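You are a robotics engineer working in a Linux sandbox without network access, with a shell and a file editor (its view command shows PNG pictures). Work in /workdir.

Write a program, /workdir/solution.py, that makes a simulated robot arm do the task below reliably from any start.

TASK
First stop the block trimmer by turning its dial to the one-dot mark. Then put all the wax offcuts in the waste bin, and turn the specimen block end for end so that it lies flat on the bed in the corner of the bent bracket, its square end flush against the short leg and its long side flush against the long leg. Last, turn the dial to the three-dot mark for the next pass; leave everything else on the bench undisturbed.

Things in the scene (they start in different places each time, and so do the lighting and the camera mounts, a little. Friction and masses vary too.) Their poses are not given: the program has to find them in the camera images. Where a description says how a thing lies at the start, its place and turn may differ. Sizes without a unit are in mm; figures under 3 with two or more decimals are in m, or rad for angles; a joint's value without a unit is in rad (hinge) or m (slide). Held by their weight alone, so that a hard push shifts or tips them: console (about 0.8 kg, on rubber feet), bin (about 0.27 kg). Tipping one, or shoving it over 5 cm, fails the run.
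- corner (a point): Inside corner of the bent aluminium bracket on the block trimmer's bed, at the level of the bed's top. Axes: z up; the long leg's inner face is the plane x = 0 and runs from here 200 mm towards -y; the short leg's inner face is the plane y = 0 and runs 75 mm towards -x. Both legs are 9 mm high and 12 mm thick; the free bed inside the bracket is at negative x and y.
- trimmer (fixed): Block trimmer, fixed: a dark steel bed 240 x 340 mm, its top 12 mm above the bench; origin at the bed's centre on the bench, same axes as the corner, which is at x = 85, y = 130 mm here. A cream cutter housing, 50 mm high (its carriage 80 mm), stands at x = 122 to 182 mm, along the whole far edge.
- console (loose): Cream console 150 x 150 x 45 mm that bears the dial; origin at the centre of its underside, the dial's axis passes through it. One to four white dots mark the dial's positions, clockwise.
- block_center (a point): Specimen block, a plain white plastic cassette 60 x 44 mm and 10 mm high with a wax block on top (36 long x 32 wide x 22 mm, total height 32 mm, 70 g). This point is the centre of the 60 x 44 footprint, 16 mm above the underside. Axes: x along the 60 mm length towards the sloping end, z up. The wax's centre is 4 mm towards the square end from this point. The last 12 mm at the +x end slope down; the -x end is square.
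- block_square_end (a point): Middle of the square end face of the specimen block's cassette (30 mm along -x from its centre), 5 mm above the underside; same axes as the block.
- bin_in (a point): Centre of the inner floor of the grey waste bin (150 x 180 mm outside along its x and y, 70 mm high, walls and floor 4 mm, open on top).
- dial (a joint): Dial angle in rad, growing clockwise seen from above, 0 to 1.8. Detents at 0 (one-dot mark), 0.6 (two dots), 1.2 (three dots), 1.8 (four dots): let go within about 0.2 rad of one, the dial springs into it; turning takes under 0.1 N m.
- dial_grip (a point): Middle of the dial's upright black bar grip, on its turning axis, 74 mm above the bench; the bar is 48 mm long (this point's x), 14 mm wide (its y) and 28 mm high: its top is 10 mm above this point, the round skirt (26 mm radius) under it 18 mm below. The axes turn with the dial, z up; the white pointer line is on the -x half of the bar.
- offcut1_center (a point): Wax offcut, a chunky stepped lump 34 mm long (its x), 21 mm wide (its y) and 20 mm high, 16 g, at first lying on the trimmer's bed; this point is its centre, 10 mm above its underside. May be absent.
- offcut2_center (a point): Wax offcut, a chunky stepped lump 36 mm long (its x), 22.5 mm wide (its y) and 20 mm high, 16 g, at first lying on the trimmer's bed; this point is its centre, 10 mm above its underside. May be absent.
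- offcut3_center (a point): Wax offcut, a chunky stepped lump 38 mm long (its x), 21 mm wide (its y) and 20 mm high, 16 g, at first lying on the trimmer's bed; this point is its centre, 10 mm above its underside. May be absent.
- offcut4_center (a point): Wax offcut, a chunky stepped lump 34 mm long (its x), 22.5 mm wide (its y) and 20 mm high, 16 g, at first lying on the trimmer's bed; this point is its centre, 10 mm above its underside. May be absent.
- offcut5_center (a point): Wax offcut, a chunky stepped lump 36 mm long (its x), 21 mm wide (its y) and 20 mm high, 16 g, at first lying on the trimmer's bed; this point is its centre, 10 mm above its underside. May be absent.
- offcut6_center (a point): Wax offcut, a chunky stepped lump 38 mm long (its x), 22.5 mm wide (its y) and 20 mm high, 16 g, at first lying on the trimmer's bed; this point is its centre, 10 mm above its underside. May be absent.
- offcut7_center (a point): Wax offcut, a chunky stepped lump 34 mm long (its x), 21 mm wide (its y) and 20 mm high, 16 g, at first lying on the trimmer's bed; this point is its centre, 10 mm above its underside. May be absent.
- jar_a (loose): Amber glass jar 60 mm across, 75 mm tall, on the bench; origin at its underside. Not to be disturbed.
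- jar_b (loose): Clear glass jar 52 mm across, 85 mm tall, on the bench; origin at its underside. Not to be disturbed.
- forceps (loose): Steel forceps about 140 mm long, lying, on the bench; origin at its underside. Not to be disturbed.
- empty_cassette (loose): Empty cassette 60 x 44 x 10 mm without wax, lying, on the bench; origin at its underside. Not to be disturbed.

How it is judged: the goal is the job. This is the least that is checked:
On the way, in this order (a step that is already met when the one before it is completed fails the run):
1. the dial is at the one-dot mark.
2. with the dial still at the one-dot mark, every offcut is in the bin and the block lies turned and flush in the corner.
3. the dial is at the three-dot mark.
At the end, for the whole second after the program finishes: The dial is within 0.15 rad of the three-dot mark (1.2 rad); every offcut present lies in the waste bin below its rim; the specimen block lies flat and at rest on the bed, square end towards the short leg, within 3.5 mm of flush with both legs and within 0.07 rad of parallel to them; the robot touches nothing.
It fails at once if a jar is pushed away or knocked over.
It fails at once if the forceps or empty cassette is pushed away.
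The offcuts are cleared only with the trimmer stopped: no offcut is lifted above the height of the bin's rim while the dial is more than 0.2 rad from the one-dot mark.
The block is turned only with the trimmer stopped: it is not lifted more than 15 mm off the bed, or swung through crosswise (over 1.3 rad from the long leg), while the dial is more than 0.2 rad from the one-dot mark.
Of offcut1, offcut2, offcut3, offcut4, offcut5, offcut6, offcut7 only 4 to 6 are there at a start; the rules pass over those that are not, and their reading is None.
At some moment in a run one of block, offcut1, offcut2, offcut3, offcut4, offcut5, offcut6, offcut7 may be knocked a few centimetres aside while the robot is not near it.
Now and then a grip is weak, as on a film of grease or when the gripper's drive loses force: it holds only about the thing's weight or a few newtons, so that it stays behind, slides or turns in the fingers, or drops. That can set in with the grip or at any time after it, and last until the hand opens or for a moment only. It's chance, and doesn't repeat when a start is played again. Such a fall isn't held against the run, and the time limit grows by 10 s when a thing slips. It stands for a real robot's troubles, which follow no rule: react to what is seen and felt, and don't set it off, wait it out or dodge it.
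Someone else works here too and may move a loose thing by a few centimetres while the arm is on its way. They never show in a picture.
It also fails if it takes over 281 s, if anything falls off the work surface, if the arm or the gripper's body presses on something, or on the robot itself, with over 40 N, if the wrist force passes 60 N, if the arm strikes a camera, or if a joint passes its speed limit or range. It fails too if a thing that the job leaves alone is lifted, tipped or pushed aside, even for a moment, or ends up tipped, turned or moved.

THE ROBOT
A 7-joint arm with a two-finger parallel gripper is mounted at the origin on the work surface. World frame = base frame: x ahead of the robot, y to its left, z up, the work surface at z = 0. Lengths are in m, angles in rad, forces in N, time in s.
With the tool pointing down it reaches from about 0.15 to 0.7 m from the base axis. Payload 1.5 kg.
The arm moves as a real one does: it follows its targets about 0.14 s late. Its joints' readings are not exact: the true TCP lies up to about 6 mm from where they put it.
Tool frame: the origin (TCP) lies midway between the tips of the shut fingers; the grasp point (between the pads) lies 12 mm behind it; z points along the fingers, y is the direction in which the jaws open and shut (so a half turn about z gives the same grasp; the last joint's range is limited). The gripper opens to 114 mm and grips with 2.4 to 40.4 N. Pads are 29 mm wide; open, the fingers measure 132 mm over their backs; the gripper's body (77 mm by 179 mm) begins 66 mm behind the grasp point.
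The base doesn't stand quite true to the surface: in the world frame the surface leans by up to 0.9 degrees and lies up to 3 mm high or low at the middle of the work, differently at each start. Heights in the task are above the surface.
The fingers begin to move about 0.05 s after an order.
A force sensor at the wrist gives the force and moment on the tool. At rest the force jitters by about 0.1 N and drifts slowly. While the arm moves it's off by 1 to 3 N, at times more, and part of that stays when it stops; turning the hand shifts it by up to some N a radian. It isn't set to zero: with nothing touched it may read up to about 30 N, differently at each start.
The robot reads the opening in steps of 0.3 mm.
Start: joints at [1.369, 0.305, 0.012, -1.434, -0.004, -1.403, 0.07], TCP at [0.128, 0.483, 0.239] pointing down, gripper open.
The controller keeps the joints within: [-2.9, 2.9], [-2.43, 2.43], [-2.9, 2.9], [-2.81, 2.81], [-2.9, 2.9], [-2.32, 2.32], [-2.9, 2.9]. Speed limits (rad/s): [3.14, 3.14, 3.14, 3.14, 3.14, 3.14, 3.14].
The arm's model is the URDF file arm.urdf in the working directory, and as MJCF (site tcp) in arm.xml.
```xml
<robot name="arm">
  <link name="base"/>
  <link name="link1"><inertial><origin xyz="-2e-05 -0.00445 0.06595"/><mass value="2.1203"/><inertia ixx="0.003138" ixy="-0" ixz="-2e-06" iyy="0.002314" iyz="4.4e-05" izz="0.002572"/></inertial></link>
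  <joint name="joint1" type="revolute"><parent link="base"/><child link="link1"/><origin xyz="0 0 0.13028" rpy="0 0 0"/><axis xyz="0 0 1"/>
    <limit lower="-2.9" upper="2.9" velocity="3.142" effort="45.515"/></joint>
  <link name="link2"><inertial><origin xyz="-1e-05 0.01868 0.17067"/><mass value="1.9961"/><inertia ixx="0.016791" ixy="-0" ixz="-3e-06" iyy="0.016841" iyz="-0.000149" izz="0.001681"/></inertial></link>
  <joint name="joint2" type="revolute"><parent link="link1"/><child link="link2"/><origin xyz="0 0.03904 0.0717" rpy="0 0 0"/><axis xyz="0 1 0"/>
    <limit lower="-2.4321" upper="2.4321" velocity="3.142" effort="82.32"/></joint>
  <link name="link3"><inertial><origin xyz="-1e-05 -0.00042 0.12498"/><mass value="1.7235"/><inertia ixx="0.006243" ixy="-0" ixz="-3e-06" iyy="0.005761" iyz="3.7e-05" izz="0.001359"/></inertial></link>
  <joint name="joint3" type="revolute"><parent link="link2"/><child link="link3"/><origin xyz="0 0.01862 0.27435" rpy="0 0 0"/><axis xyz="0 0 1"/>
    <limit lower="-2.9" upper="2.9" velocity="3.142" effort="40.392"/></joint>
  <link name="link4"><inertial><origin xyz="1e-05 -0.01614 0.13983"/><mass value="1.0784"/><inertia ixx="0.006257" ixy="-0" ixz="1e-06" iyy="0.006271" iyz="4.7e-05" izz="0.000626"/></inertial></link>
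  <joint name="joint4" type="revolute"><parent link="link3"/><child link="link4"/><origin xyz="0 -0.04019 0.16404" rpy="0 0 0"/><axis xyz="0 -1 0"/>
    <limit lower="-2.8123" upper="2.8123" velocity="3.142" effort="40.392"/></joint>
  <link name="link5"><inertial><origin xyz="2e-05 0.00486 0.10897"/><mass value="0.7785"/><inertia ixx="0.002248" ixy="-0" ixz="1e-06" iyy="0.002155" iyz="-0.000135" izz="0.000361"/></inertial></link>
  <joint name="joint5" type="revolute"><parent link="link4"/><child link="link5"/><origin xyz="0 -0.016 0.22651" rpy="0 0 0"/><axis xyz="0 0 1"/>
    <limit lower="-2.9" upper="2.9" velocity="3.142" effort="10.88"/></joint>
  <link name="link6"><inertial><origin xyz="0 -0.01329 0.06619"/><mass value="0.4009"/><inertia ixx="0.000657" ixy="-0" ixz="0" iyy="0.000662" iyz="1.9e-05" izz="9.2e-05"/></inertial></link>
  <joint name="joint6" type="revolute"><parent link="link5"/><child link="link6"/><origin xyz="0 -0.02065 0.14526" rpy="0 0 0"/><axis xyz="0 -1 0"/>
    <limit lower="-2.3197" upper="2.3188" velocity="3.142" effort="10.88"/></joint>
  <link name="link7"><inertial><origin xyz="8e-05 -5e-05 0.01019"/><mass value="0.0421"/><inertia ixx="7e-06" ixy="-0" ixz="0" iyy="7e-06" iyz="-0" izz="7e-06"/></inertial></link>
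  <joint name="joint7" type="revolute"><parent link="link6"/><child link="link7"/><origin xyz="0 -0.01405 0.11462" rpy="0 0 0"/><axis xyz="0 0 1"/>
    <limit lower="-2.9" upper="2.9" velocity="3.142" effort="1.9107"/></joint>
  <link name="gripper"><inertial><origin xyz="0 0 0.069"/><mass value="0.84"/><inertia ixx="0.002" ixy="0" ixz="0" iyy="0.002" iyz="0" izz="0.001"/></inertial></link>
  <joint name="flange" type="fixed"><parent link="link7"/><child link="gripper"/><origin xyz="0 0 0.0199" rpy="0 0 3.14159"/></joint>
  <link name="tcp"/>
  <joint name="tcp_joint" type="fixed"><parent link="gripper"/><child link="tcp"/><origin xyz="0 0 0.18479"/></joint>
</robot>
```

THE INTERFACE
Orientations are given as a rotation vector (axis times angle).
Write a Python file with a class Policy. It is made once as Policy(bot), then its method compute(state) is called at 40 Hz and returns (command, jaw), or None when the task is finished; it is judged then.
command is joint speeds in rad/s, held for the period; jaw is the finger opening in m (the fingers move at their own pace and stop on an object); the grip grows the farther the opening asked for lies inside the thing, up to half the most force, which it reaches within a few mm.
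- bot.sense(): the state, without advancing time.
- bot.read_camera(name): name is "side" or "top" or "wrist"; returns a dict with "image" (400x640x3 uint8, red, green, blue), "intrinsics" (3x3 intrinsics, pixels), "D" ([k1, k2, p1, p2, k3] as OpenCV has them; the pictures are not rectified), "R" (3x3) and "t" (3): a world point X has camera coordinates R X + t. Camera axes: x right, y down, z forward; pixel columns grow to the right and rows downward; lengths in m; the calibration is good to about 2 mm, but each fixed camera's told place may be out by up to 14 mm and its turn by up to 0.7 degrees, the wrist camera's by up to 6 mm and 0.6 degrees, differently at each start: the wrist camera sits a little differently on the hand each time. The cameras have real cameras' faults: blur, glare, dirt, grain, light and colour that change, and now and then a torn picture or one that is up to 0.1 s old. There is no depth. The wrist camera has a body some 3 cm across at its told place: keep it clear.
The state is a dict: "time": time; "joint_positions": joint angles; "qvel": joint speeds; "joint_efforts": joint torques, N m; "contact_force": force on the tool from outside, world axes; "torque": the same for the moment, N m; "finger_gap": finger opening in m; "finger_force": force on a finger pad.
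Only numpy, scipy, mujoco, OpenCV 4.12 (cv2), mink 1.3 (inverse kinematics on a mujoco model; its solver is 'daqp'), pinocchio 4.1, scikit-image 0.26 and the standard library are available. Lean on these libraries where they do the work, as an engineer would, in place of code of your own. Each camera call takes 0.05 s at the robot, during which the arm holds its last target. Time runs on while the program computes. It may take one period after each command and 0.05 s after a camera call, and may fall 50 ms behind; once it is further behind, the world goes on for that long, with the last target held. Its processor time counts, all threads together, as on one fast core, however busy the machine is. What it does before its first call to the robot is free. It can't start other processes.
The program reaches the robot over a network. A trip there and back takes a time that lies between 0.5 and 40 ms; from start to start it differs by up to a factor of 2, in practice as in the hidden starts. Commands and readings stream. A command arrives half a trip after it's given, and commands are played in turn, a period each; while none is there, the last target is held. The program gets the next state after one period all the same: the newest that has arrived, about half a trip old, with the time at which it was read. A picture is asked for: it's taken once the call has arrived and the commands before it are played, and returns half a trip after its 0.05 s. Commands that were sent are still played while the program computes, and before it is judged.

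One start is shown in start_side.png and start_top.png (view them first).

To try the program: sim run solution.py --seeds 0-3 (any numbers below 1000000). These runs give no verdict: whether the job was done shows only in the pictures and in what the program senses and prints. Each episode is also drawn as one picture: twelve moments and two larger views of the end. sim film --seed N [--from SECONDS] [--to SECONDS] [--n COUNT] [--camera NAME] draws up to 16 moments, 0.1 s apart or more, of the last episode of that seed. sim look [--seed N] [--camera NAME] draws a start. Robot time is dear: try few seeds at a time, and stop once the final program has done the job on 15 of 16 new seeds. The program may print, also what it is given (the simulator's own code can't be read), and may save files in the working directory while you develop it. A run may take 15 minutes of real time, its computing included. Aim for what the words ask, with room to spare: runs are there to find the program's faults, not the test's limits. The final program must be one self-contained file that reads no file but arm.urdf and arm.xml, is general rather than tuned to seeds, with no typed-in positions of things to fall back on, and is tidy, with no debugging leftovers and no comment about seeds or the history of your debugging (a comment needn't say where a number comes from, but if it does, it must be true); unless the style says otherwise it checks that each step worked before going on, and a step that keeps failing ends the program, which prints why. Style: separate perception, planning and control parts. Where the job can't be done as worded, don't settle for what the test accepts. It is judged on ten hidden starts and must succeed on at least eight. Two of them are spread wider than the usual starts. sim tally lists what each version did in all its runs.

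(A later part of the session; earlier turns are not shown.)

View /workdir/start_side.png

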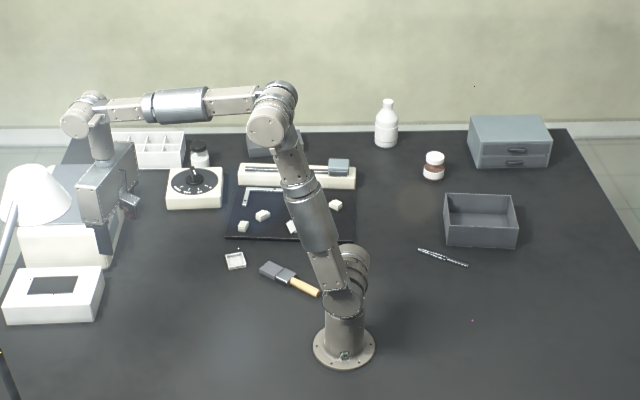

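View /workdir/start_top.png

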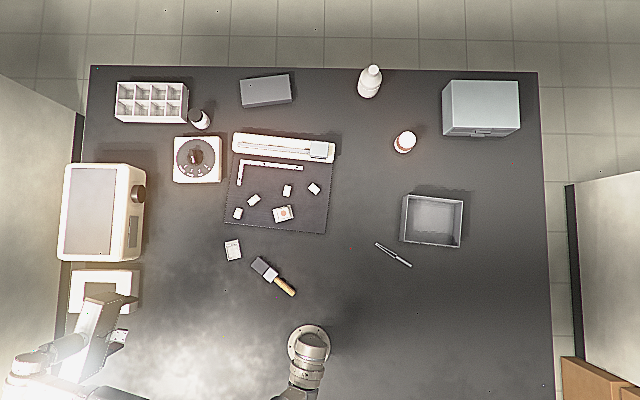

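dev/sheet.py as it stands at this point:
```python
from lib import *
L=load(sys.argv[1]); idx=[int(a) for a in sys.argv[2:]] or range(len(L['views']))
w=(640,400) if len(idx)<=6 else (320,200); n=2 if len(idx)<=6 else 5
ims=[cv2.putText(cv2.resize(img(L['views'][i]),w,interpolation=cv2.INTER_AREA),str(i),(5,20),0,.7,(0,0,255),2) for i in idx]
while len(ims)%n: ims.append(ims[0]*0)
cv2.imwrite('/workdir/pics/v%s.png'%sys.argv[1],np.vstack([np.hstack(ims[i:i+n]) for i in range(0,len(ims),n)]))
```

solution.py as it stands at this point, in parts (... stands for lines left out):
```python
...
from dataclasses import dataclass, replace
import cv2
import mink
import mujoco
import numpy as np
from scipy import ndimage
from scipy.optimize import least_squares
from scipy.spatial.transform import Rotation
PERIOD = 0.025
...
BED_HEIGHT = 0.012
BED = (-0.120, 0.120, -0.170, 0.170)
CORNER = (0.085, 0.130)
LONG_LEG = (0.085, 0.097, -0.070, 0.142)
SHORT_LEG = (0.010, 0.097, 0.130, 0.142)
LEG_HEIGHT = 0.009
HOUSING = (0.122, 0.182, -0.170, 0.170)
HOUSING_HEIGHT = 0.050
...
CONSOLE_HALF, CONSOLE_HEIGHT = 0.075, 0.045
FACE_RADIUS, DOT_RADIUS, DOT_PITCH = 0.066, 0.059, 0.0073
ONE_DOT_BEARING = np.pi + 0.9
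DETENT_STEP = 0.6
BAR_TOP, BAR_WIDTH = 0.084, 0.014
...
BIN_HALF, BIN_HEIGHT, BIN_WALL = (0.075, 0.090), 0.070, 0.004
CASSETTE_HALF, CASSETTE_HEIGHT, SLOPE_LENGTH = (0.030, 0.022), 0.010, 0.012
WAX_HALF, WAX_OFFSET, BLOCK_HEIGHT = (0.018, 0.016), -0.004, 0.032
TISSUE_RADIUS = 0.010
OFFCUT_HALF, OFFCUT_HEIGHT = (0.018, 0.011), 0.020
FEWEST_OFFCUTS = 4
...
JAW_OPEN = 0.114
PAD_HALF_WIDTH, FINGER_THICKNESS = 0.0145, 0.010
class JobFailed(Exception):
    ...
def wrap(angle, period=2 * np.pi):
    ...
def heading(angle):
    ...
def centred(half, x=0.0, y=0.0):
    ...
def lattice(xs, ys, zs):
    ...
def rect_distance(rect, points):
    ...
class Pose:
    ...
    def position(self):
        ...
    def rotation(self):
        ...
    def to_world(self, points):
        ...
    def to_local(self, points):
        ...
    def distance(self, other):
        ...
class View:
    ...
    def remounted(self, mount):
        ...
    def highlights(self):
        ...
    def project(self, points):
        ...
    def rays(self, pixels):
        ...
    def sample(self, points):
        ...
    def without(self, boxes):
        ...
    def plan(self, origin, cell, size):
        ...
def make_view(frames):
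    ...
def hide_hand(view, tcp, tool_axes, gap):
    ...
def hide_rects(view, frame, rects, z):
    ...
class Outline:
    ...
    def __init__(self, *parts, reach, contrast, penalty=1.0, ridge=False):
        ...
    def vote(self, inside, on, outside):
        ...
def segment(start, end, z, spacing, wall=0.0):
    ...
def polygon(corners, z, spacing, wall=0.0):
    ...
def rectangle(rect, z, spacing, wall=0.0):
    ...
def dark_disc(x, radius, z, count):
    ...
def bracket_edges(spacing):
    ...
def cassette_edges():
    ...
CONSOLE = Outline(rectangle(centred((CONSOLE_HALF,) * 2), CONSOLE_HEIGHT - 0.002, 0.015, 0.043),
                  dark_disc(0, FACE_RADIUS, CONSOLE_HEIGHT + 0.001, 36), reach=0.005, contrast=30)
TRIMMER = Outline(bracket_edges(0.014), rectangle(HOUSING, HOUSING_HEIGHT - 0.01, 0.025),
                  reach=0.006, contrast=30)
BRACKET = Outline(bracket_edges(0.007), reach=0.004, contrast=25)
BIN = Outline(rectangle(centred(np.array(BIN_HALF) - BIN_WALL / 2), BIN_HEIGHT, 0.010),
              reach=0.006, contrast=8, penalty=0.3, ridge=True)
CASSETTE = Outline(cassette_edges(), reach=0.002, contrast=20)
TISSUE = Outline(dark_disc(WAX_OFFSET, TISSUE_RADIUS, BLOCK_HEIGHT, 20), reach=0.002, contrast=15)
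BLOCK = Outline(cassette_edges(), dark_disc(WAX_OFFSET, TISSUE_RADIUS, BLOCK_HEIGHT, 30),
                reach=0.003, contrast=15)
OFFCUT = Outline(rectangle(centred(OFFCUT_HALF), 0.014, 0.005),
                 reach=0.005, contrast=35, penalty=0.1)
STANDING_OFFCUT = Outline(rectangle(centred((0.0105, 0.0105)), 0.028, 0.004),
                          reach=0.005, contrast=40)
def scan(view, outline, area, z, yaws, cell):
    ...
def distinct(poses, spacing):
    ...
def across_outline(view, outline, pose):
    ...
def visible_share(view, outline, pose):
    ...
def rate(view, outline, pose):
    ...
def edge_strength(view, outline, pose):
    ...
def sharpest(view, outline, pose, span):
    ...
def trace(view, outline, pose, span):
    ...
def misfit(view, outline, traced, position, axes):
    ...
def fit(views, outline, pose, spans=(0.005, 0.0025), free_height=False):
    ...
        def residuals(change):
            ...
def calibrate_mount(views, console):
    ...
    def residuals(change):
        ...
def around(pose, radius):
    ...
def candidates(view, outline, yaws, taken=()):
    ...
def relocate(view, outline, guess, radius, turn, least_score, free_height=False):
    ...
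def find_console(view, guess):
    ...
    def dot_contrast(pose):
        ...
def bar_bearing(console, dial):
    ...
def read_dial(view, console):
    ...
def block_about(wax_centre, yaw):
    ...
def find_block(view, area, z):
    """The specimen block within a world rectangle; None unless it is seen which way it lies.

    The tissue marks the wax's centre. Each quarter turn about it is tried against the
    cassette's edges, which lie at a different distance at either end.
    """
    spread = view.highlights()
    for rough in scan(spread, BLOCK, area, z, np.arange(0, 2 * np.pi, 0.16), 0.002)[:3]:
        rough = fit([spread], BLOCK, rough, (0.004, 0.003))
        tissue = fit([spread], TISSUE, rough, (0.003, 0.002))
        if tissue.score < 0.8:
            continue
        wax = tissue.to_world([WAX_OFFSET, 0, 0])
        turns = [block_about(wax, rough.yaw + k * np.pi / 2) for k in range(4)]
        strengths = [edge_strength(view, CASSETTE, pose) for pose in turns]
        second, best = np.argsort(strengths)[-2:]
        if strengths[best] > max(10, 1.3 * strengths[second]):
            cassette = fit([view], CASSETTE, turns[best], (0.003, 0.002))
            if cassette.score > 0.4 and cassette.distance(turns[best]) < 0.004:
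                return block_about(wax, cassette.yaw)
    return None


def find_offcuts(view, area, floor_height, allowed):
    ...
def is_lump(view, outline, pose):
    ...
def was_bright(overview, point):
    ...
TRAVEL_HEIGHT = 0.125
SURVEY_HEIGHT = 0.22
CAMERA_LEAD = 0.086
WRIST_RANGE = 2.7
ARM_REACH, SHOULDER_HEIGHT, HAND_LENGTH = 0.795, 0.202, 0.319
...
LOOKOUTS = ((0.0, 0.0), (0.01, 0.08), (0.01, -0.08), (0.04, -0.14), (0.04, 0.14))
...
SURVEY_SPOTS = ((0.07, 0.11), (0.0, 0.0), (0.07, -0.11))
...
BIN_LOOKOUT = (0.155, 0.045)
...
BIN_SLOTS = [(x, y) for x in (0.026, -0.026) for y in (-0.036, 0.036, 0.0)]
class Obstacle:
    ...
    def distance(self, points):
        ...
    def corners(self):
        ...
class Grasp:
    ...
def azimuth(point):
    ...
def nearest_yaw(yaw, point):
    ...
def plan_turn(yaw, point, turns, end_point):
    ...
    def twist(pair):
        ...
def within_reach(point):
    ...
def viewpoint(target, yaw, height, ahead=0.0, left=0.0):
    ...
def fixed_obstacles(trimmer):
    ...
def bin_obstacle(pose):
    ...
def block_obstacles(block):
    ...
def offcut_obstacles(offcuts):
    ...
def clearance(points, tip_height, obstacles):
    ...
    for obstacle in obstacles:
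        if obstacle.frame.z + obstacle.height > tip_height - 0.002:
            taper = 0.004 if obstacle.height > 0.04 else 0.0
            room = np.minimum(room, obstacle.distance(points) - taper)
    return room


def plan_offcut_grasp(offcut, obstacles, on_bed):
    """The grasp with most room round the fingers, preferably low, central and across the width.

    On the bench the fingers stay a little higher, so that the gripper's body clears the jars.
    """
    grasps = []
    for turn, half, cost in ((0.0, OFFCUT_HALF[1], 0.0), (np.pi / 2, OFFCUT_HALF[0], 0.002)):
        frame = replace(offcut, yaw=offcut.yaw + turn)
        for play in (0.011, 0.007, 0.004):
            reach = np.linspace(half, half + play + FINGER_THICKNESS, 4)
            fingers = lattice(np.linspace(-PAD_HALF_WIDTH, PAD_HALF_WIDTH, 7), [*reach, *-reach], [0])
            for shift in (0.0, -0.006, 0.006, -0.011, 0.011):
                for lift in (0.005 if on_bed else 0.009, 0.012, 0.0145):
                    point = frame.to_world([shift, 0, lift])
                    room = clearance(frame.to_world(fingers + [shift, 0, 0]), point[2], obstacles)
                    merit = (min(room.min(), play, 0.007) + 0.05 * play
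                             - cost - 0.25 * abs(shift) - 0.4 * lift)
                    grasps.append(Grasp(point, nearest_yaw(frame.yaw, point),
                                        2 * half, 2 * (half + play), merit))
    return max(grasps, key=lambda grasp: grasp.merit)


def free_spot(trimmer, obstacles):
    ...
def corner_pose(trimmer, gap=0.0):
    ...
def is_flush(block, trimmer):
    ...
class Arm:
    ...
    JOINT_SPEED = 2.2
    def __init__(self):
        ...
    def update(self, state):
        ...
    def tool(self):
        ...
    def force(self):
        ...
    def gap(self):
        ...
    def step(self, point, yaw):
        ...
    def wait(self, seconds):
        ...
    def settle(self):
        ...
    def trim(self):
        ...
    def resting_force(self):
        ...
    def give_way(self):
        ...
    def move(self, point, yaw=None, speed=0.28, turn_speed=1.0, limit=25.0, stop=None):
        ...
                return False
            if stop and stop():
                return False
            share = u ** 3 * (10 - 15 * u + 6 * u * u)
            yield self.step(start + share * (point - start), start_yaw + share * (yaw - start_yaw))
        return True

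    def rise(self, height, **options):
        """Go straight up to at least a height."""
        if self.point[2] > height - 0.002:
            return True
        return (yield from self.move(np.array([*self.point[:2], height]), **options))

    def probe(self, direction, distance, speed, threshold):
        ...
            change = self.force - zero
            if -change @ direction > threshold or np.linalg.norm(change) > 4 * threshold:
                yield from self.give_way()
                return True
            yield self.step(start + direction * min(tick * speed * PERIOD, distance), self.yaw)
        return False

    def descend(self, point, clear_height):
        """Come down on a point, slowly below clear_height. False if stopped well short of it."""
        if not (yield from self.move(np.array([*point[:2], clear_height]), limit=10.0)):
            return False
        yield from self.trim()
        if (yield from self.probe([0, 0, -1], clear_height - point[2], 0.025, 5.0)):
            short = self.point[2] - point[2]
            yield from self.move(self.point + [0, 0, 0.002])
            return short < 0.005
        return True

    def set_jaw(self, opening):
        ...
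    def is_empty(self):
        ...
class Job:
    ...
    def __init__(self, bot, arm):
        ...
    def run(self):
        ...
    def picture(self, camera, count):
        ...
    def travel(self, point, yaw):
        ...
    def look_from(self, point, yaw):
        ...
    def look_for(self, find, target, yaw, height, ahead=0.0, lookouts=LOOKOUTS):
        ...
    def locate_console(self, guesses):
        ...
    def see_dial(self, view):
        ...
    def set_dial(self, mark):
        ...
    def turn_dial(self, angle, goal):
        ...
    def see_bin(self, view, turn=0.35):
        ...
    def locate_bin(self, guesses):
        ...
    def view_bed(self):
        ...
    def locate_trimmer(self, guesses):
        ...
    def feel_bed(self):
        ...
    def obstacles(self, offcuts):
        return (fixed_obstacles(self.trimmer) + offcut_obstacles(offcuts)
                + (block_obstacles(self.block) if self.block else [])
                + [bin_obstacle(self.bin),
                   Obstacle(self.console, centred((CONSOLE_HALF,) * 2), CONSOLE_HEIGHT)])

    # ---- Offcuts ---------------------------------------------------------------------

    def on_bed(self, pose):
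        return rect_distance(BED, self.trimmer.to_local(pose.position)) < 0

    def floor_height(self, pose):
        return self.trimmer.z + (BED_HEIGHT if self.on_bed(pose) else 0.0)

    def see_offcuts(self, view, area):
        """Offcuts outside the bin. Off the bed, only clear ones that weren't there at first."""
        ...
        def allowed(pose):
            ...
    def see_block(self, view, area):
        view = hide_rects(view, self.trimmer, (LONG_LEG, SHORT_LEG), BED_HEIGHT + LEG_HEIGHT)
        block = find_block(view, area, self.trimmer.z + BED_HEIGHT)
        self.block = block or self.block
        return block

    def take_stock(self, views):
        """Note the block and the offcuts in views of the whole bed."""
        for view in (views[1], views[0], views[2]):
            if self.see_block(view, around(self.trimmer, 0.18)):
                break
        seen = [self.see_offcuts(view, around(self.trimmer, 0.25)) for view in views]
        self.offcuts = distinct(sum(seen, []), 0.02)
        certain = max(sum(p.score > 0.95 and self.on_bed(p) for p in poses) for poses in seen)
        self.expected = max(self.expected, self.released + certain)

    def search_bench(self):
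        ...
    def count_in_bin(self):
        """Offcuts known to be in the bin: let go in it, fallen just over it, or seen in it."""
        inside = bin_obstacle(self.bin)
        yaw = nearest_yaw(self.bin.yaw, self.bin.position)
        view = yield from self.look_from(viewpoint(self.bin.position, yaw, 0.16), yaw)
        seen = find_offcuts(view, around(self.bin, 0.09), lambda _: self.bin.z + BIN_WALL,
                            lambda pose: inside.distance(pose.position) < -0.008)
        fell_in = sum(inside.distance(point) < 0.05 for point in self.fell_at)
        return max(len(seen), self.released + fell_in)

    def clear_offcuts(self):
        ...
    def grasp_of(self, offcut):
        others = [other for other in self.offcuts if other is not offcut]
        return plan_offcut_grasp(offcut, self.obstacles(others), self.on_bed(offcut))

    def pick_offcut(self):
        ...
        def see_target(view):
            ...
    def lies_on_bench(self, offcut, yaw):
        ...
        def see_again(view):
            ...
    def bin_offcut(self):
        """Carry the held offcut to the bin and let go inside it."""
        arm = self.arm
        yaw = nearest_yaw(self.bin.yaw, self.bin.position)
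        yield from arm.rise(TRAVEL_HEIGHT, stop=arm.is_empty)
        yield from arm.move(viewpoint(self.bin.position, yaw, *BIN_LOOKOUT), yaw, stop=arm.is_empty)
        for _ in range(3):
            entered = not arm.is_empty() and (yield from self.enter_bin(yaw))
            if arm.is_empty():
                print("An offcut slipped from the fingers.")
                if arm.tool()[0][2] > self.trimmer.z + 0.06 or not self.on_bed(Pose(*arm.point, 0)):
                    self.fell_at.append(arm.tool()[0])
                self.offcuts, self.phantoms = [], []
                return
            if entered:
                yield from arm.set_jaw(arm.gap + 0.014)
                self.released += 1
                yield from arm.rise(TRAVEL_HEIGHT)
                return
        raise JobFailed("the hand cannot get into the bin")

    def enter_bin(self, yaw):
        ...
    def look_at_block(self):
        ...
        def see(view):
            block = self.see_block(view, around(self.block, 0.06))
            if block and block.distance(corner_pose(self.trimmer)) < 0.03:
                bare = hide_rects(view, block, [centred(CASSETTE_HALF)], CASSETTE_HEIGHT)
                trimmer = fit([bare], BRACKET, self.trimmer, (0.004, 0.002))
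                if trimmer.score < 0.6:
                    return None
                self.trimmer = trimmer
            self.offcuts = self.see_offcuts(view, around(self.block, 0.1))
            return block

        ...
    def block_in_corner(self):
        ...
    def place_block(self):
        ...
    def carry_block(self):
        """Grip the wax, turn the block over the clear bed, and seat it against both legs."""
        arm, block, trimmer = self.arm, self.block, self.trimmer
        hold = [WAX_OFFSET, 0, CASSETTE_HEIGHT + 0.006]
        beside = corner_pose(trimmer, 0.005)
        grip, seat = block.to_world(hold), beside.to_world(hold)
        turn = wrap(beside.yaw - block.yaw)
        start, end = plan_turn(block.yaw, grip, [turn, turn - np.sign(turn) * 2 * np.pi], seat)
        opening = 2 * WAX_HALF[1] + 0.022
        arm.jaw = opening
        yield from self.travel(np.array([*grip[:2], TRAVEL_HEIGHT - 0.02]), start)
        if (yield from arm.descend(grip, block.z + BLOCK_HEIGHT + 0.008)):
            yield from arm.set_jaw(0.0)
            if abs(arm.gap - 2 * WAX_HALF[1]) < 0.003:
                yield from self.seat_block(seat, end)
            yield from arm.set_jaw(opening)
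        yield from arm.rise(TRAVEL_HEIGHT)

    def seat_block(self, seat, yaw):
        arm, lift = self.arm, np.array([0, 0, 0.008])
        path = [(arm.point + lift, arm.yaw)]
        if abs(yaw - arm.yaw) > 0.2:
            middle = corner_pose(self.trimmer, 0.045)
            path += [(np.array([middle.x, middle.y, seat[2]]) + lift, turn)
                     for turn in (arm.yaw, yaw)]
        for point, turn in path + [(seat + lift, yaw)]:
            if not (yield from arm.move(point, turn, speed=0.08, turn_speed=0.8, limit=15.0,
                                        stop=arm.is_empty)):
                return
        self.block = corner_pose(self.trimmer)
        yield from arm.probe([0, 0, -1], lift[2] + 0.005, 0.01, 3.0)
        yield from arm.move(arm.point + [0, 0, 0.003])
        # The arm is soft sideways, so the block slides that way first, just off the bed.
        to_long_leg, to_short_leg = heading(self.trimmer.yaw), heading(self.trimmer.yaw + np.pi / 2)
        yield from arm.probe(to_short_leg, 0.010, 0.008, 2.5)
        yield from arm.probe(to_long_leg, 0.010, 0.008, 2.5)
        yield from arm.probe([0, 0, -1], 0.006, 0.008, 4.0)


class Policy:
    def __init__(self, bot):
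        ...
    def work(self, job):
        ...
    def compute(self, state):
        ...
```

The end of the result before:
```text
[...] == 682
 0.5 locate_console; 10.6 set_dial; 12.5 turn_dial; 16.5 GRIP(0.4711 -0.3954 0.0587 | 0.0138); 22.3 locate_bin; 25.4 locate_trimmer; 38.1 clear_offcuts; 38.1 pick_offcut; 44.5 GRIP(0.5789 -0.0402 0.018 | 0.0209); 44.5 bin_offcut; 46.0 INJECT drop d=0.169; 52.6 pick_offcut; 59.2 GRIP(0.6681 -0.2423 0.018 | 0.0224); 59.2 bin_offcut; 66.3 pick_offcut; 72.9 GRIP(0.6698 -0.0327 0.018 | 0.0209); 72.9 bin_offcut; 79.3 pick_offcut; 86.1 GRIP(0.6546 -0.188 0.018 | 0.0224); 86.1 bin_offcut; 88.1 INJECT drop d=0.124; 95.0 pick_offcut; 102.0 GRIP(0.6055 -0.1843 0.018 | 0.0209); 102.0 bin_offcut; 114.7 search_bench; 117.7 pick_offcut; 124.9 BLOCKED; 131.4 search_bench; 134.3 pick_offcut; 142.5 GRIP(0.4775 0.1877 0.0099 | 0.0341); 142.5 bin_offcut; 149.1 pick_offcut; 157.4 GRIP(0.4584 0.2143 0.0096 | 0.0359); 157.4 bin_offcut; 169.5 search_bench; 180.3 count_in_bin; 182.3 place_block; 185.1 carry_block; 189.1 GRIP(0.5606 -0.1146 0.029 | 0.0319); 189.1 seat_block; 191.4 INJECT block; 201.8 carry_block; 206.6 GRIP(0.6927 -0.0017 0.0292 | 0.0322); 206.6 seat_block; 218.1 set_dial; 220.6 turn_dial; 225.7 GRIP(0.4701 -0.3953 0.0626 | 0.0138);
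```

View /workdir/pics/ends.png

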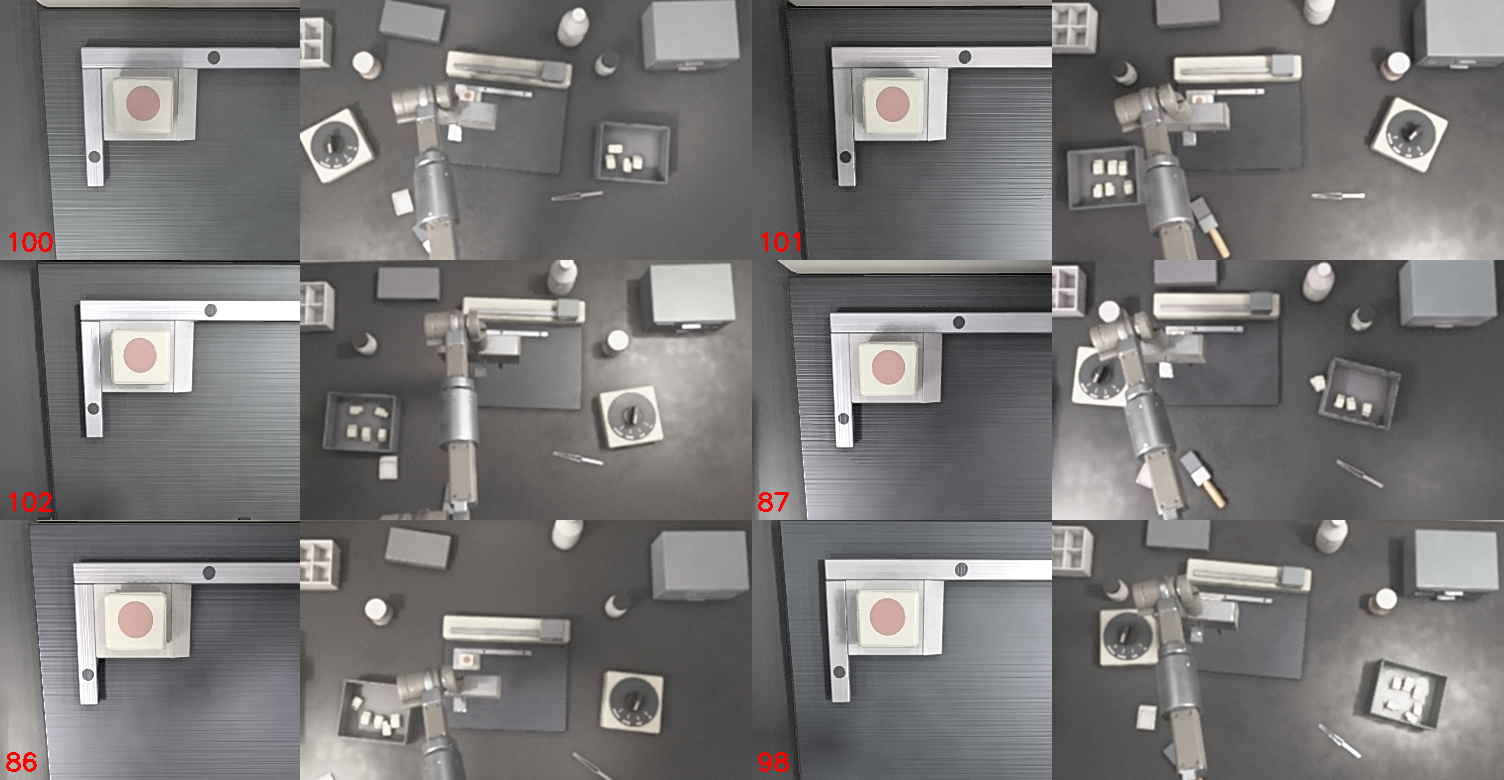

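```bash
cd /workdir; awk '$1>116 && $1<192' data/r471.txt | grep -v find_block | cut -c1-170 | head -60; python - <<'E'
from dev.lib import *
series(load(610),101.5,103.3,4); print(); series(load(540),131.6,133.4,4)
E
sed -n '/ 117.7 /,/ 142.5 /p' data/r682.txt | cut -c1-190
```

```text
 117.1    see_offcuts V29 -> []
 117.1    see_offcuts V29 -> []
 117.1    see_offcuts V29 -> []
 117.1 > search_bench
 120.1    relocate V30 -> (0.5167 -0.3182 0.0045 2.890 s0.78)
 120.1    see_offcuts V30 -> [(0.5526 -0.2085 0.0003 0.203 s1.00)]
 120.1 > pick_offcut
 121.9    see_offcuts V31 -> []
 123.7    see_offcuts V32 -> []
 125.3    see_offcuts V33 -> []
 126.8    see_offcuts V34 -> []
 129.0    see_offcuts V35 -> []
 134.3    see_offcuts V38 -> []
 134.3    see_offcuts V38 -> []
 134.3    see_offcuts V38 -> []
 134.3 > search_bench
 137.4    relocate V39 -> (0.5166 -0.3184 0.0042 2.891 s0.79)
 137.4    see_offcuts V39 -> [(0.5522 -0.2083 0.0003 0.265 s1.00)]
 137.4 > pick_offcut
 139.0    see_offcuts V40 -> [(0.5484 -0.2157 0.0003 0.126 s0.95)]
 140.9    see_offcuts V41 -> []
 142.4    see_offcuts V42 -> [(0.5462 -0.2068 0.0003 0.141 s1.00)]
 144.1    see_offcuts V43 -> [(0.5397 -0.2148 0.0003 0.359 s0.97)]
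 149.5    see_offcuts V46 -> []
 149.5    see_offcuts V46 -> []
 149.5    see_offcuts V46 -> []
 149.5 > search_bench
 152.7    relocate V47 -> (0.5166 -0.3183 0.0042 2.890 s0.81)
 152.7    see_offcuts V47 -> []
 154.0    relocate V48 -> (0.5165 -0.3181 0.0034 2.894 s0.88)
 154.0    see_offcuts V48 -> []
 155.6    relocate V49 -> None
 155.6    see_offcuts V49 -> []
 157.4    relocate V50 -> (0.5155 -0.3184 0.0026 2.895 s0.96)
 157.4    see_offcuts V50 -> []
 159.1    relocate V51 -> (0.5156 -0.3170 0.0025 2.888 s0.88)
 159.1    see_offcuts V51 -> [(0.5425 -0.2034 0.0003 0.001 s1.00)]
 159.1 > pick_offcut
 161.6    see_offcuts V52 -> []
 163.4    see_offcuts V53 -> []
 165.2    see_offcuts V54 -> []
 166.7    see_offcuts V55 -> [(0.5471 -0.2000 0.0003 3.009 s0.99)]
 168.9    see_offcuts V56 -> []
 170.5    see_offcuts V57 -> []
 172.3    see_offcuts V58 -> []
 177.7    see_offcuts V61 -> []
 177.7    see_offcuts V61 -> []
 177.7    see_offcuts V61 -> []
 177.7 > search_bench
 180.8    relocate V62 -> (0.5166 -0.3183 0.0042 2.892 s0.78)
 180.8    see_offcuts V62 -> []
 182.1    relocate V63 -> (0.5165 -0.3182 0.0036 2.892 s0.88)
 182.1    see_offcuts V63 -> []
 183.8    relocate V64 -> None
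 183.8    see_offcuts V64 -> []
 185.5    relocate V65 -> (0.5158 -0.3185 0.0028 2.896 s0.97)
 185.5    see_offcuts V65 -> []
 187.3    relocate V66 -> (0.5155 -0.3172 0.0025 2.889 s0.84)
 187.3    see_offcuts V66 -> []
 189.5    relocate V67 -> (0.5177 -0.3158 0.0058 2.891 s0.86)
101.50 cmd [0. 0. 0.] tcp [-0.2  0.5  0. ] F [0. 0. 0.] 35.9
101.60 cmd [0. 0. 0.] tcp [-0.1  0.5 -0.2] F [-0.4 -0.3  0.1] 35.9
101.70 cmd [0. 0. 0.] tcp [-0.1  0.4 -0.2] F [-0.2 -0.4  0.1] 29.8
101.80 cmd [0. 0. 0.] tcp [-0.1  0.4 -0.2] F [-0.3 -0.3 -0. ] 20.0
101.90 cmd [0. 0. 0.] tcp [-0.1  0.4 -0.2] F [-0.4 -0.3  0.2] 20.0
102.00 cmd [0.  0.  1.8] tcp [-0.1  0.4 -0.2] F [-0.5 -0.4  0.1] 20.0
102.10 cmd [ 0.   0.  11.8] tcp [-0.2  0.5 -0.2] F [ 0.  -0.8  0.1] 20.0
102.20 cmd [ 0.   0.  31.4] tcp [-3.9  2.4  1.5] F [-0.3 -0.7 -1.1] 20.0
102.30 cmd [ 0.  0. 57.] tcp [-5.5  3.  15.1] F [-1.1 -1.3 -0.8] 20.0
102.40 cmd [ 0.   0.  76.6] tcp [-2.4  1.6 37.1] F [ 1.3 -1.8 -1.6] 6.4
102.50 cmd [ 0.   0.  79.3] tcp [-1.7  1.  61. ] F [-0.8 -0.9  1.7] 0.9
102.60 cmd [ 0.   0.  87.9] tcp [-1.3  0.8 72. ] F [-0.5 -0.1  0.9] 0.3
102.70 cmd [ 0.   0.  99.8] tcp [-1.9  1.  79.5] F [-0.4 -0.3  0.4] 0.3
102.80 cmd [  0.    0.  109.7] tcp [-1.3  0.8 90.6] F [-1.2 -0.2  0.1] 0.3
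102.90 cmd [  0.    0.  113.8] tcp [ -0.4   0.4 102.4] F [-0.4  0.7 -0.2] 0.3
103.00 cmd [  0.1   0.1 114.1] tcp [ -0.    0.1 110.3] F [-0.7 -0.6  1.1] 0.3
103.10 cmd [  1.4   3.  116.5] tcp [ -0.2   0.2 113. ] F [-0.6 -0.4  0.3] 0.3
103.20 cmd [  5.6  11.8 123.8] tcp [ -0.2   1.4 114.4] F [-0.8 -0.9  0.5] 0.3
103.30 cmd [ 12.7  26.8 136.3] tcp [  2.2   6.7 118.9] F [-0.1 -1.4  1.1] 0.3

131.62 cmd [0. 0. 0.] tcp [-0.4 -0.8 -0.7] F [0. 0. 0.] 43.6
131.72 cmd [0. 0. 0.] tcp [-0.3 -0.8 -0.7] F [ 0.1  0.  -0. ] 35.3
131.82 cmd [0. 0. 0.] tcp [-0.3 -0.8 -0.7] F [ 0.   0.1 -0. ] 24.3
131.92 cmd [0. 0. 0.] tcp [-0.3 -0.8 -0.7] F [-0.1  0.1  0.4] 19.6
132.02 cmd [0.  0.  0.3] tcp [-0.3 -0.8 -0.7] F [-0.1  0.2  0.4] 19.6
132.12 cmd [0.  0.  5.6] tcp [-0.4 -0.8 -0.7] F [-0.1  0.2  0.2] 20.0
132.22 cmd [ 0.   0.  20.6] tcp [-2.2 -1.8 -0.3] F [-0.8 -0.3 -1.2] 20.0
132.32 cmd [ 0.   0.  43.9] tcp [-4.8 -3.6  8. ] F [ 0.1  0.6 -0.2] 17.8
132.42 cmd [ 0.   0.  51.2] tcp [-3.1 -2.5 26.1] F [ 0.   0.7 -0.7] 2.5
132.52 cmd [ 0.   0.  57.7] tcp [-1.5 -1.6 42. ] F [ 1.1 -0.2 -0.1] 0.3
132.62 cmd [ 0.   0.  71.5] tcp [-2.2 -2.  49.8] F [ 0.5  0.2 -0.5] 0.3
132.72 cmd [ 0.   0.  88.9] tcp [-1.9 -1.8 60.9] F [ 0.8  1.8 -0.3] 0.3
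132.82 cmd [  0.    0.  104.1] tcp [-1.6 -1.5 76.2] F [-0.4  0.3  0. ] 0.3
132.92 cmd [  0.    0.  112.6] tcp [-1.1 -1.2 92.3] F [-1.   0.8 -0.4] 0.3
133.02 cmd [  0.    0.  114.2] tcp [ -0.8  -1.  104.5] F [ 0.4 -0.2  0.5] 0.3
133.12 cmd [  0.9  -0.4 114.8] tcp [ -0.7  -0.9 110.5] F [-0.2  0.8  0. ] 0.3
133.22 cmd [  6.4  -3.  118.5] tcp [ -0.7  -0.9 112.4] F [ 0.  -0.1  0.4] 0.3
133.32 cmd [ 18.5  -8.7 126.4] tcp [  1.5  -0.9 115.5] F [-0.1  0.1 -1.5] 0.3
 117.7    relocate V27 -> (0.4710 0.3410 0.0035 3.064 s0.75)
 117.7    see_offcuts V27 -> [(0.4618 0.2222 0.0014 2.672 s0.97) (0.4806 0.1940 0.0014 -0.030 s0.87)]
 117.7 > pick_offcut
 119.4    find_block V28 -> None
 119.4    see_offcuts V28 -> [(0.4619 0.2252 0.0014 2.769 s0.87)]
 121.0    see_offcuts V29 -> [(0.4611 0.2227 0.0014 2.737 s0.95)]
 124.6    probe[[0 0 -1] 0.0270 0.0250 5.0000] -> True at [0.4579 0.2145 0.0241] err [ 0.0357 -0.0109 -0.085 ] dF 10.7 gap 0.0580 ff 6.1
 124.9    descend[[0.4579 0.215  0.0104] 0.0374] -> False at [0.4579 0.2145 0.0242] err [-0.0066 -0.0362 -2.0301] dF 13.6 gap 0.0580 ff 4.5
 131.4    find_block V32 -> (0.5641 -0.1153 0.0134 -0.234 s0.00)
 131.4    see_offcuts V32 -> []
 131.4    see_offcuts V32 -> []
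 131.4    see_offcuts V32 -> []
 131.4 > search_bench
 134.3    relocate V33 -> (0.4710 0.3409 0.0033 3.066 s0.75)
 134.3    see_offcuts V33 -> [(0.4619 0.2221 0.0014 2.668 s0.98) (0.4777 0.1924 0.0014 -0.031 s0.90)]
 134.3 > pick_offcut
 136.1    find_block V34 -> None
 136.1    see_offcuts V34 -> [(0.4621 0.2254 0.0014 2.821 s0.90) (0.4782 0.1945 0.0014 -0.079 s0.88)]
 137.6    see_offcuts V35 -> [(0.4608 0.2232 0.0014 2.713 s0.99) (0.4775 0.1933 0.0014 -0.039 s0.90)]
 142.1    probe[[0 0 -1] 0.0270 0.0250 5.0000] -> False at [0.4775 0.1874 0.01  ] err [-0.2526 -1.1075 -0.3316] dF 1.3 gap 0.0580 ff 0.0
 142.1    descend[[0.4778 0.1885 0.0104] 0.0374] -> True at [0.4775 0.1874 0.01  ] err [-0.2526 -1.1075 -0.3316] dF 1.7 gap 0.0580 ff 0.0
 142.5    set_jaw[0.0000] -> None at [0.4775 0.1877 0.0099] err [-0.227  -0.8459 -0.4587] dF 0.4 gap 0.0341 ff 20.0
```

```bash
cd /workdir; python dev/sheet.py 471 30 31 32 40 47 67; grep -B8 -m1 -A3 '0.4811 -0.2642' data/r610.txt | cut -c1-200; grep -B8 -m1 '0.3812 0.2111' data/r540.txt | cut -c1-200; grep -B8 -m1 '0.3761 0.2094' data/r540.txt | cut -c1-200
```

View /workdir/pics/v471.png

```text
  93.8    see_offcuts V22 -> [(0.4129 -0.2825 0.0020 -0.034 s1.00) (0.4809 -0.2698 0.0020 1.901 s0.91)]
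  93.8    see_offcuts V22 -> []
  93.8 > pick_offcut
  96.4    find_block V23 -> None
  96.4    see_offcuts V23 -> [(0.4146 -0.2842 0.0020 0.279 s1.00) (0.4859 -0.2746 0.0020 2.017 s0.90)]
  97.9    see_offcuts V24 -> [(0.4842 -0.2742 0.0020 2.072 s0.93)]
 101.5    probe[[0 0 -1] 0.0270 0.0250 5.0000] -> False at [ 0.481  -0.2642  0.0109] err [-0.141   0.4836 -0.1496] dF 1.0 gap 0.0359 ff 0.0
 101.5    descend[[ 0.4812 -0.2646  0.011 ] 0.0380] -> True at [ 0.481  -0.2642  0.0109] err [-0.141   0.4836 -0.1496] dF 3.0 gap 0.0359 ff 0.0
 101.9    set_jaw[0.0000] -> None at [ 0.4811 -0.2642  0.0108] err [-0.0569  0.4381 -0.2322] dF 0.2 gap 0.0200 ff 20.1
 101.9 > bin_offcut
 107.8    find_block V27 -> (0.5144 0.0080 0.0140 -0.701 s0.00)
 107.8    see_offcuts V27 -> [(0.4765 -0.2679 0.0020 2.124 s0.97) (0.4130 -0.2805 0.0020 0.034 s0.92)]
 121.2    relocate V26 -> (0.3922 0.3811 -0.0046 0.101 s0.94)
 123.8    set_jaw[0.0349] -> None at [0.3697 0.3427 0.0303] err [-0.2984 -0.0149 -0.1551] dF 0.4 gap 0.0350 ff 0.0
 124.6 > pick_offcut
 126.4    find_block V27 -> None
 126.4    see_offcuts V27 -> [(0.4098 0.2604 0.0018 2.632 s1.00) (0.3815 0.2119 0.0018 2.084 s0.94)]
 127.8    see_offcuts V28 -> [(0.3825 0.2128 0.0018 1.971 s1.00)]
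 131.5    probe[[0 0 -1] 0.0270 0.0250 5.0000] -> False at [0.3811 0.211  0.0102] err [-0.4209 -0.8641 -0.568 ] dF 1.1 gap 0.0439 ff 0.0
 131.5    descend[[0.3815 0.2119 0.0108] 0.0378] -> True at [0.3811 0.211  0.0102] err [-0.4209 -0.8641 -0.568 ] dF 1.9 gap 0.0439 ff 0.0
 132.0    set_jaw[0.0000] -> None at [0.3812 0.2111 0.0101] err [-0.3251 -0.7939 -0.6684] dF 0.3 gap 0.0196 ff 20.2
 138.2    see_offcuts V31 -> [(0.4109 0.2581 0.0018 2.540 s0.98) (0.3816 0.1993 0.0018 2.123 s0.91)]
 138.2    see_offcuts V31 -> []
 138.2 > pick_offcut
 141.1    find_block V32 -> None
 141.1    see_offcuts V32 -> [(0.4098 0.2608 0.0018 2.666 s1.00) (0.3764 0.2095 0.0018 1.983 s0.99)]
 142.6    see_offcuts V33 -> [(0.3773 0.2094 0.0018 1.930 s1.00)]
 148.6    probe[[0 0 -1] 0.0270 0.0250 5.0000] -> False at [0.376  0.2094 0.0103] err [-0.4415 -0.1359 -0.5379] dF 1.1 gap 0.0439 ff 0.0
 148.6    descend[[0.3764 0.2095 0.0108] 0.0378] -> True at [0.376  0.2094 0.0103] err [-0.4415 -0.1359 -0.5379] dF 1.8 gap 0.0439 ff 0.0
 149.1    set_jaw[0.0000] -> None at [0.3761 0.2094 0.0102] err [-0.3632 -0.0898 -0.6471] dF 0.6 gap 0.0196 ff 20.2
```

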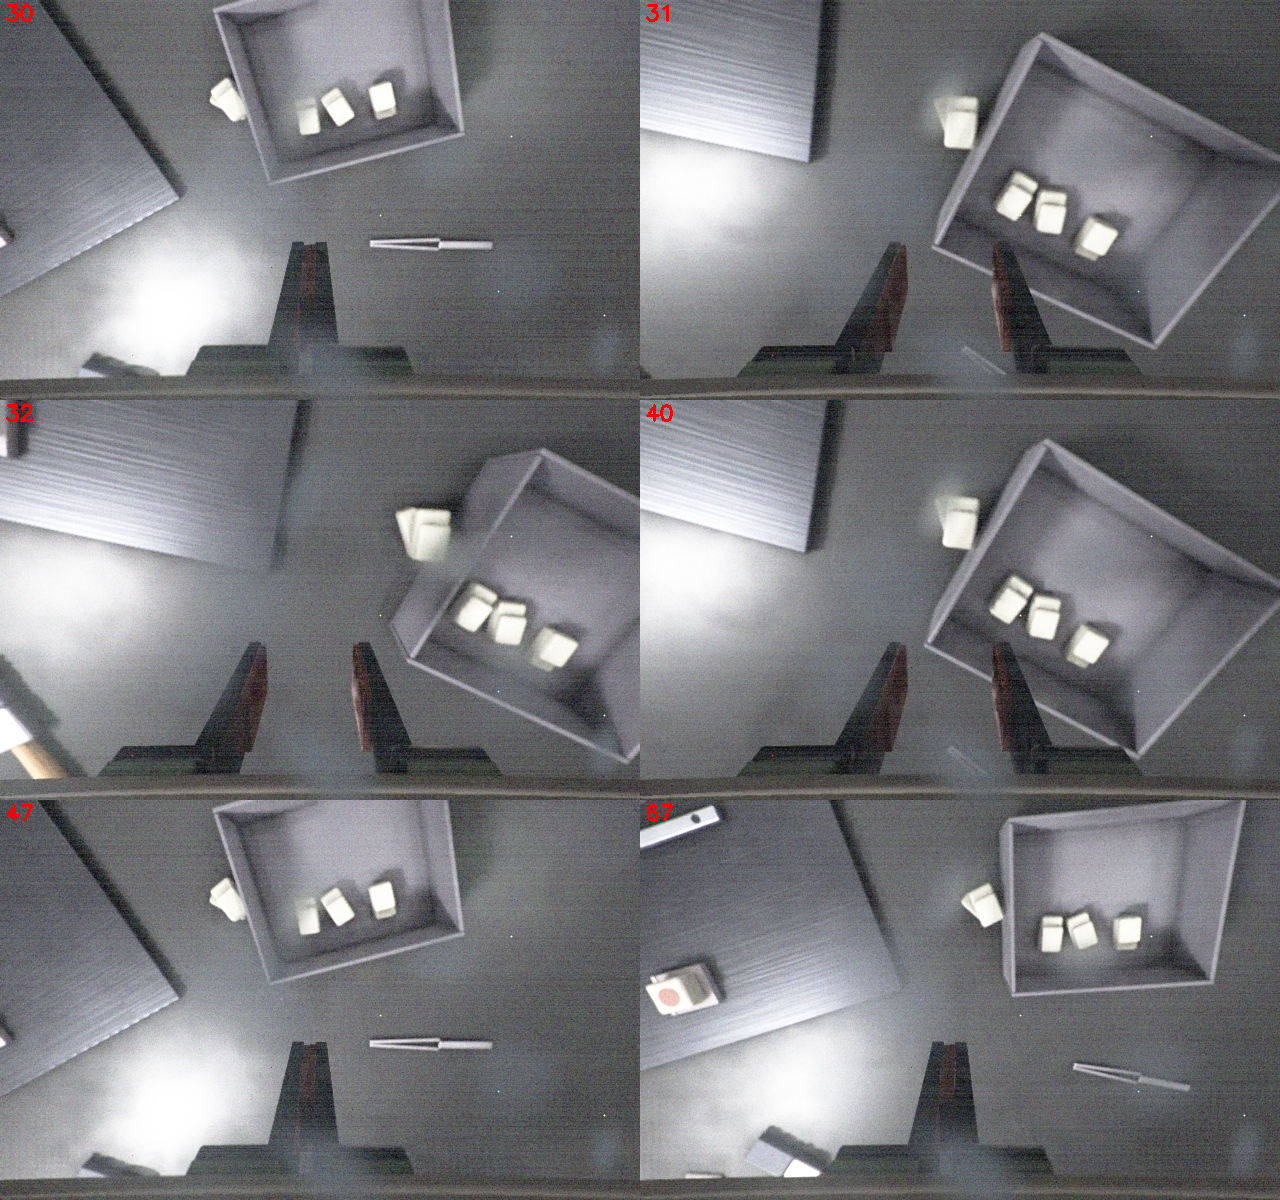

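```bash
cd /workdir; python - <<'E'
s=open('solution.py').read()
def rep(a,b):
    global s
    assert s.count(a)==1,a
    s=s.replace(a,b)
rep('''def plan_offcut_grasp(offcut, obstacles, on_bed):
    """The grasp with most room round the fingers, preferably low, central and across the width.

    On the bench the fingers stay a little higher, so that the gripper's body clears the jars.
    """''','''def plan_offcut_grasp(offcut, obstacles):
    """The grasp with most room for the fingers, preferably low, central and across the width."""''')
rep("0.005 if on_bed else 0.009","0.005")
rep("self.obstacles(others), self.on_bed(offcut))","self.obstacles(others))")
rep('''        """Offcuts known to be in the bin: let go in it, fallen just over it, or seen in it."""
''','''        """How many offcuts are in the bin: those seen in it, or those known to have gone in.

        One that fell at the bin has gone in if nothing like an offcut was seen beside the bin.
        """
''')
rep('''        fell_in = sum(inside.distance(point) < 0.05 for point in self.fell_at)
''','''        doubtful = any(inside.distance(phantom.position) < 0.08 and not self.on_bed(phantom)
                       for phantom in self.phantoms)
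        fell_in = 0 if doubtful else sum(inside.distance(point) < 0.05 for point in self.fell_at)
''')
rep("self.move(np.array([*self.point[:2], height]), **options))","self.move(np.array([*self.point[:2], height]), speed=0.11, stop=stop))")
rep("def rise(self, height, **options):","def rise(self, height, stop=None):")
rep("            self.offcuts = self.see_offcuts(view, around(self.block, 0.1))\n","""            self.offcuts = [offcut for offcut in self.see_offcuts(view, around(self.block, 0.1))
                            if offcut.score > 0.85]
""")
rep('''        self.block = block or self.block
''','''        if block and not self.on_bed(block.position):
            block = find_block(view, around(block, 0.02), self.trimmer.z) or block
        self.block = block or self.block
''')
rep('''    def on_bed(self, pose):
        return rect_distance(BED, self.trimmer.to_local(pose.position)) < 0
''','''    def on_bed(self, points):
        return bool(np.all(rect_distance(BED, self.trimmer.to_local(points)) < 0))
''')
for n in ('pose','p','offcut','phantom'): s=s.replace(f"self.on_bed({n})",f"self.on_bed({n}.position)")
rep('''                if arm.tool()[0][2] > self.trimmer.z + 0.06 or not self.on_bed(Pose(*arm.point, 0)):
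                    self.fell_at.append(arm.tool()[0])
''','''                hand = arm.tool()[0]
                if hand[2] > self.trimmer.z + 0.06 or not self.on_bed(hand):
                    self.fell_at.append(hand)
''')
rep("around(self.trimmer, 0.18)","around(self.trimmer, 0.22)")
rep("cassette.distance(turns[best]) < 0.004","cassette.distance(turns[best]) < 0.006")
rep('''    def descend(self, point, clear_height):
        """Come down on a point, slowly below clear_height. False if stopped well short of it."""''','''    def descend(self, point, clear_height, slack=0.005):
        """Come down on a point, slowly below clear_height. False if stopped over slack short."""''')
rep("return short < 0.005","return short < slack")
rep("arm.descend(grip, block.z + BLOCK_HEIGHT + 0.008)","arm.descend(grip, beside.z + BLOCK_HEIGHT + 0.008, slack=0.011)")
a=s.index("    def seat_block"); b=s.index("        yield from arm.move(arm.point + [0, 0, 0.003])")
s=s[:a]+'''    def seat_block(self, seat, yaw):
        arm = self.arm
        over_edge = not self.on_bed(block_obstacles(self.block)[0].corners())
        height = arm.point[2] + 0.008 + (BED_HEIGHT if over_edge else 0.0)
        path = [(arm.point, arm.yaw)]
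        if abs(yaw - arm.yaw) > 0.2:
            middle = corner_pose(self.trimmer, 0.045).position
            path += [(middle, arm.yaw), (middle, yaw)]
        for point, turn in path + [(seat, yaw)]:
            if not (yield from arm.move(np.array([*point[:2], height]), turn, speed=0.08,
                                        turn_speed=0.8, limit=15.0, stop=arm.is_empty)):
                return
        self.block = corner_pose(self.trimmer)
        yield from arm.probe([0, 0, -1], height - seat[2] + 0.005, 0.01, 3.0)
'''+s[b:]
open('solution.py','w').write(s)
E
sed -i 's/J.on_bed(p)/J.on_bed(p.position)/g' dev/t5.py
cat > dev/inject2.py <<'E'

_sb=Job.seat_block; _J={'n':0}
def seat_block(s,seat,yaw):
    _J['n']+=1
    if _J['n']>3: return (yield from _sb(s,seat,yaw))
    x,y,dyaw,dz=((-0.165,-0.06,0.5,-0.010),(-0.127,-0.06,np.pi/2,0.001),(-0.126,-0.06,0.2,0.001))[_J['n']-1]
    A=s.arm; p=s.trimmer.to_world([x,y,0]); print('misplace',_J['n'],_f(s.block))
    yield from A.rise(0.055); yield from A.move(np.array([*p[:2],.055]),s.trimmer.yaw+dyaw,speed=.1)
    yield from A.probe([0,0,-1],.055-seat[2]-dz,.02,3)
Job.seat_block=seat_block
E
cat solution.py dev/tail.py dev/inject2.py > dev/injected.py; sim run dev/injected.py --seeds 34,38
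```

```text
seed 34: ran (189.31 s, 6.72 s of it while the program computed)
  peaks (forces smoothed over 0.04 s; joint_speed as a share of its limit): {'wrist_N': 12.08, 'joint_speed': 0.67}
  printed:
    misplace 1 (0.5406 0.1176 0.0127 2.688 s0.00)
    misplace 2 (0.4064 -0.0013 0.0007 -2.597 s0.00)
    misplace 3 (0.4291 0.0000 0.0007 -1.495 s0.00)
    Stopped: the block does not come to lie flush in the corner.
    log 775 released 5 [' 187.4    FLUSH False off [ 164.1316 -205.5897] yaw 1.600 trimmer (0.5716 0.0690 0.0007 0.044 s1.00)']
seed 38: ran (178.6 s, 11.22 s of it while the program computed)
  peaks (forces smoothed over 0.04 s; joint_speed as a share of its limit): {'wrist_N': 5.38, 'joint_speed': 0.7}; upsets: ['bin was moved 34 mm at 20.6 s']
  printed:
    misplace 1 (0.5127 0.1110 0.0149 0.757 s0.00)
    Stopped: the specimen block was not found.
    log 941 released 4 [' 101.0    FLUSH False off [ 69.4987 -90.6373] yaw 2.295 trimmer (0.5413 0.0814 0.0029 0.033 s1.00)']
seed 34 drawn, picture: /workdir/pics/film_23_34.png
seed 38 drawn, picture: /workdir/pics/film_23_38.png
2 run
```

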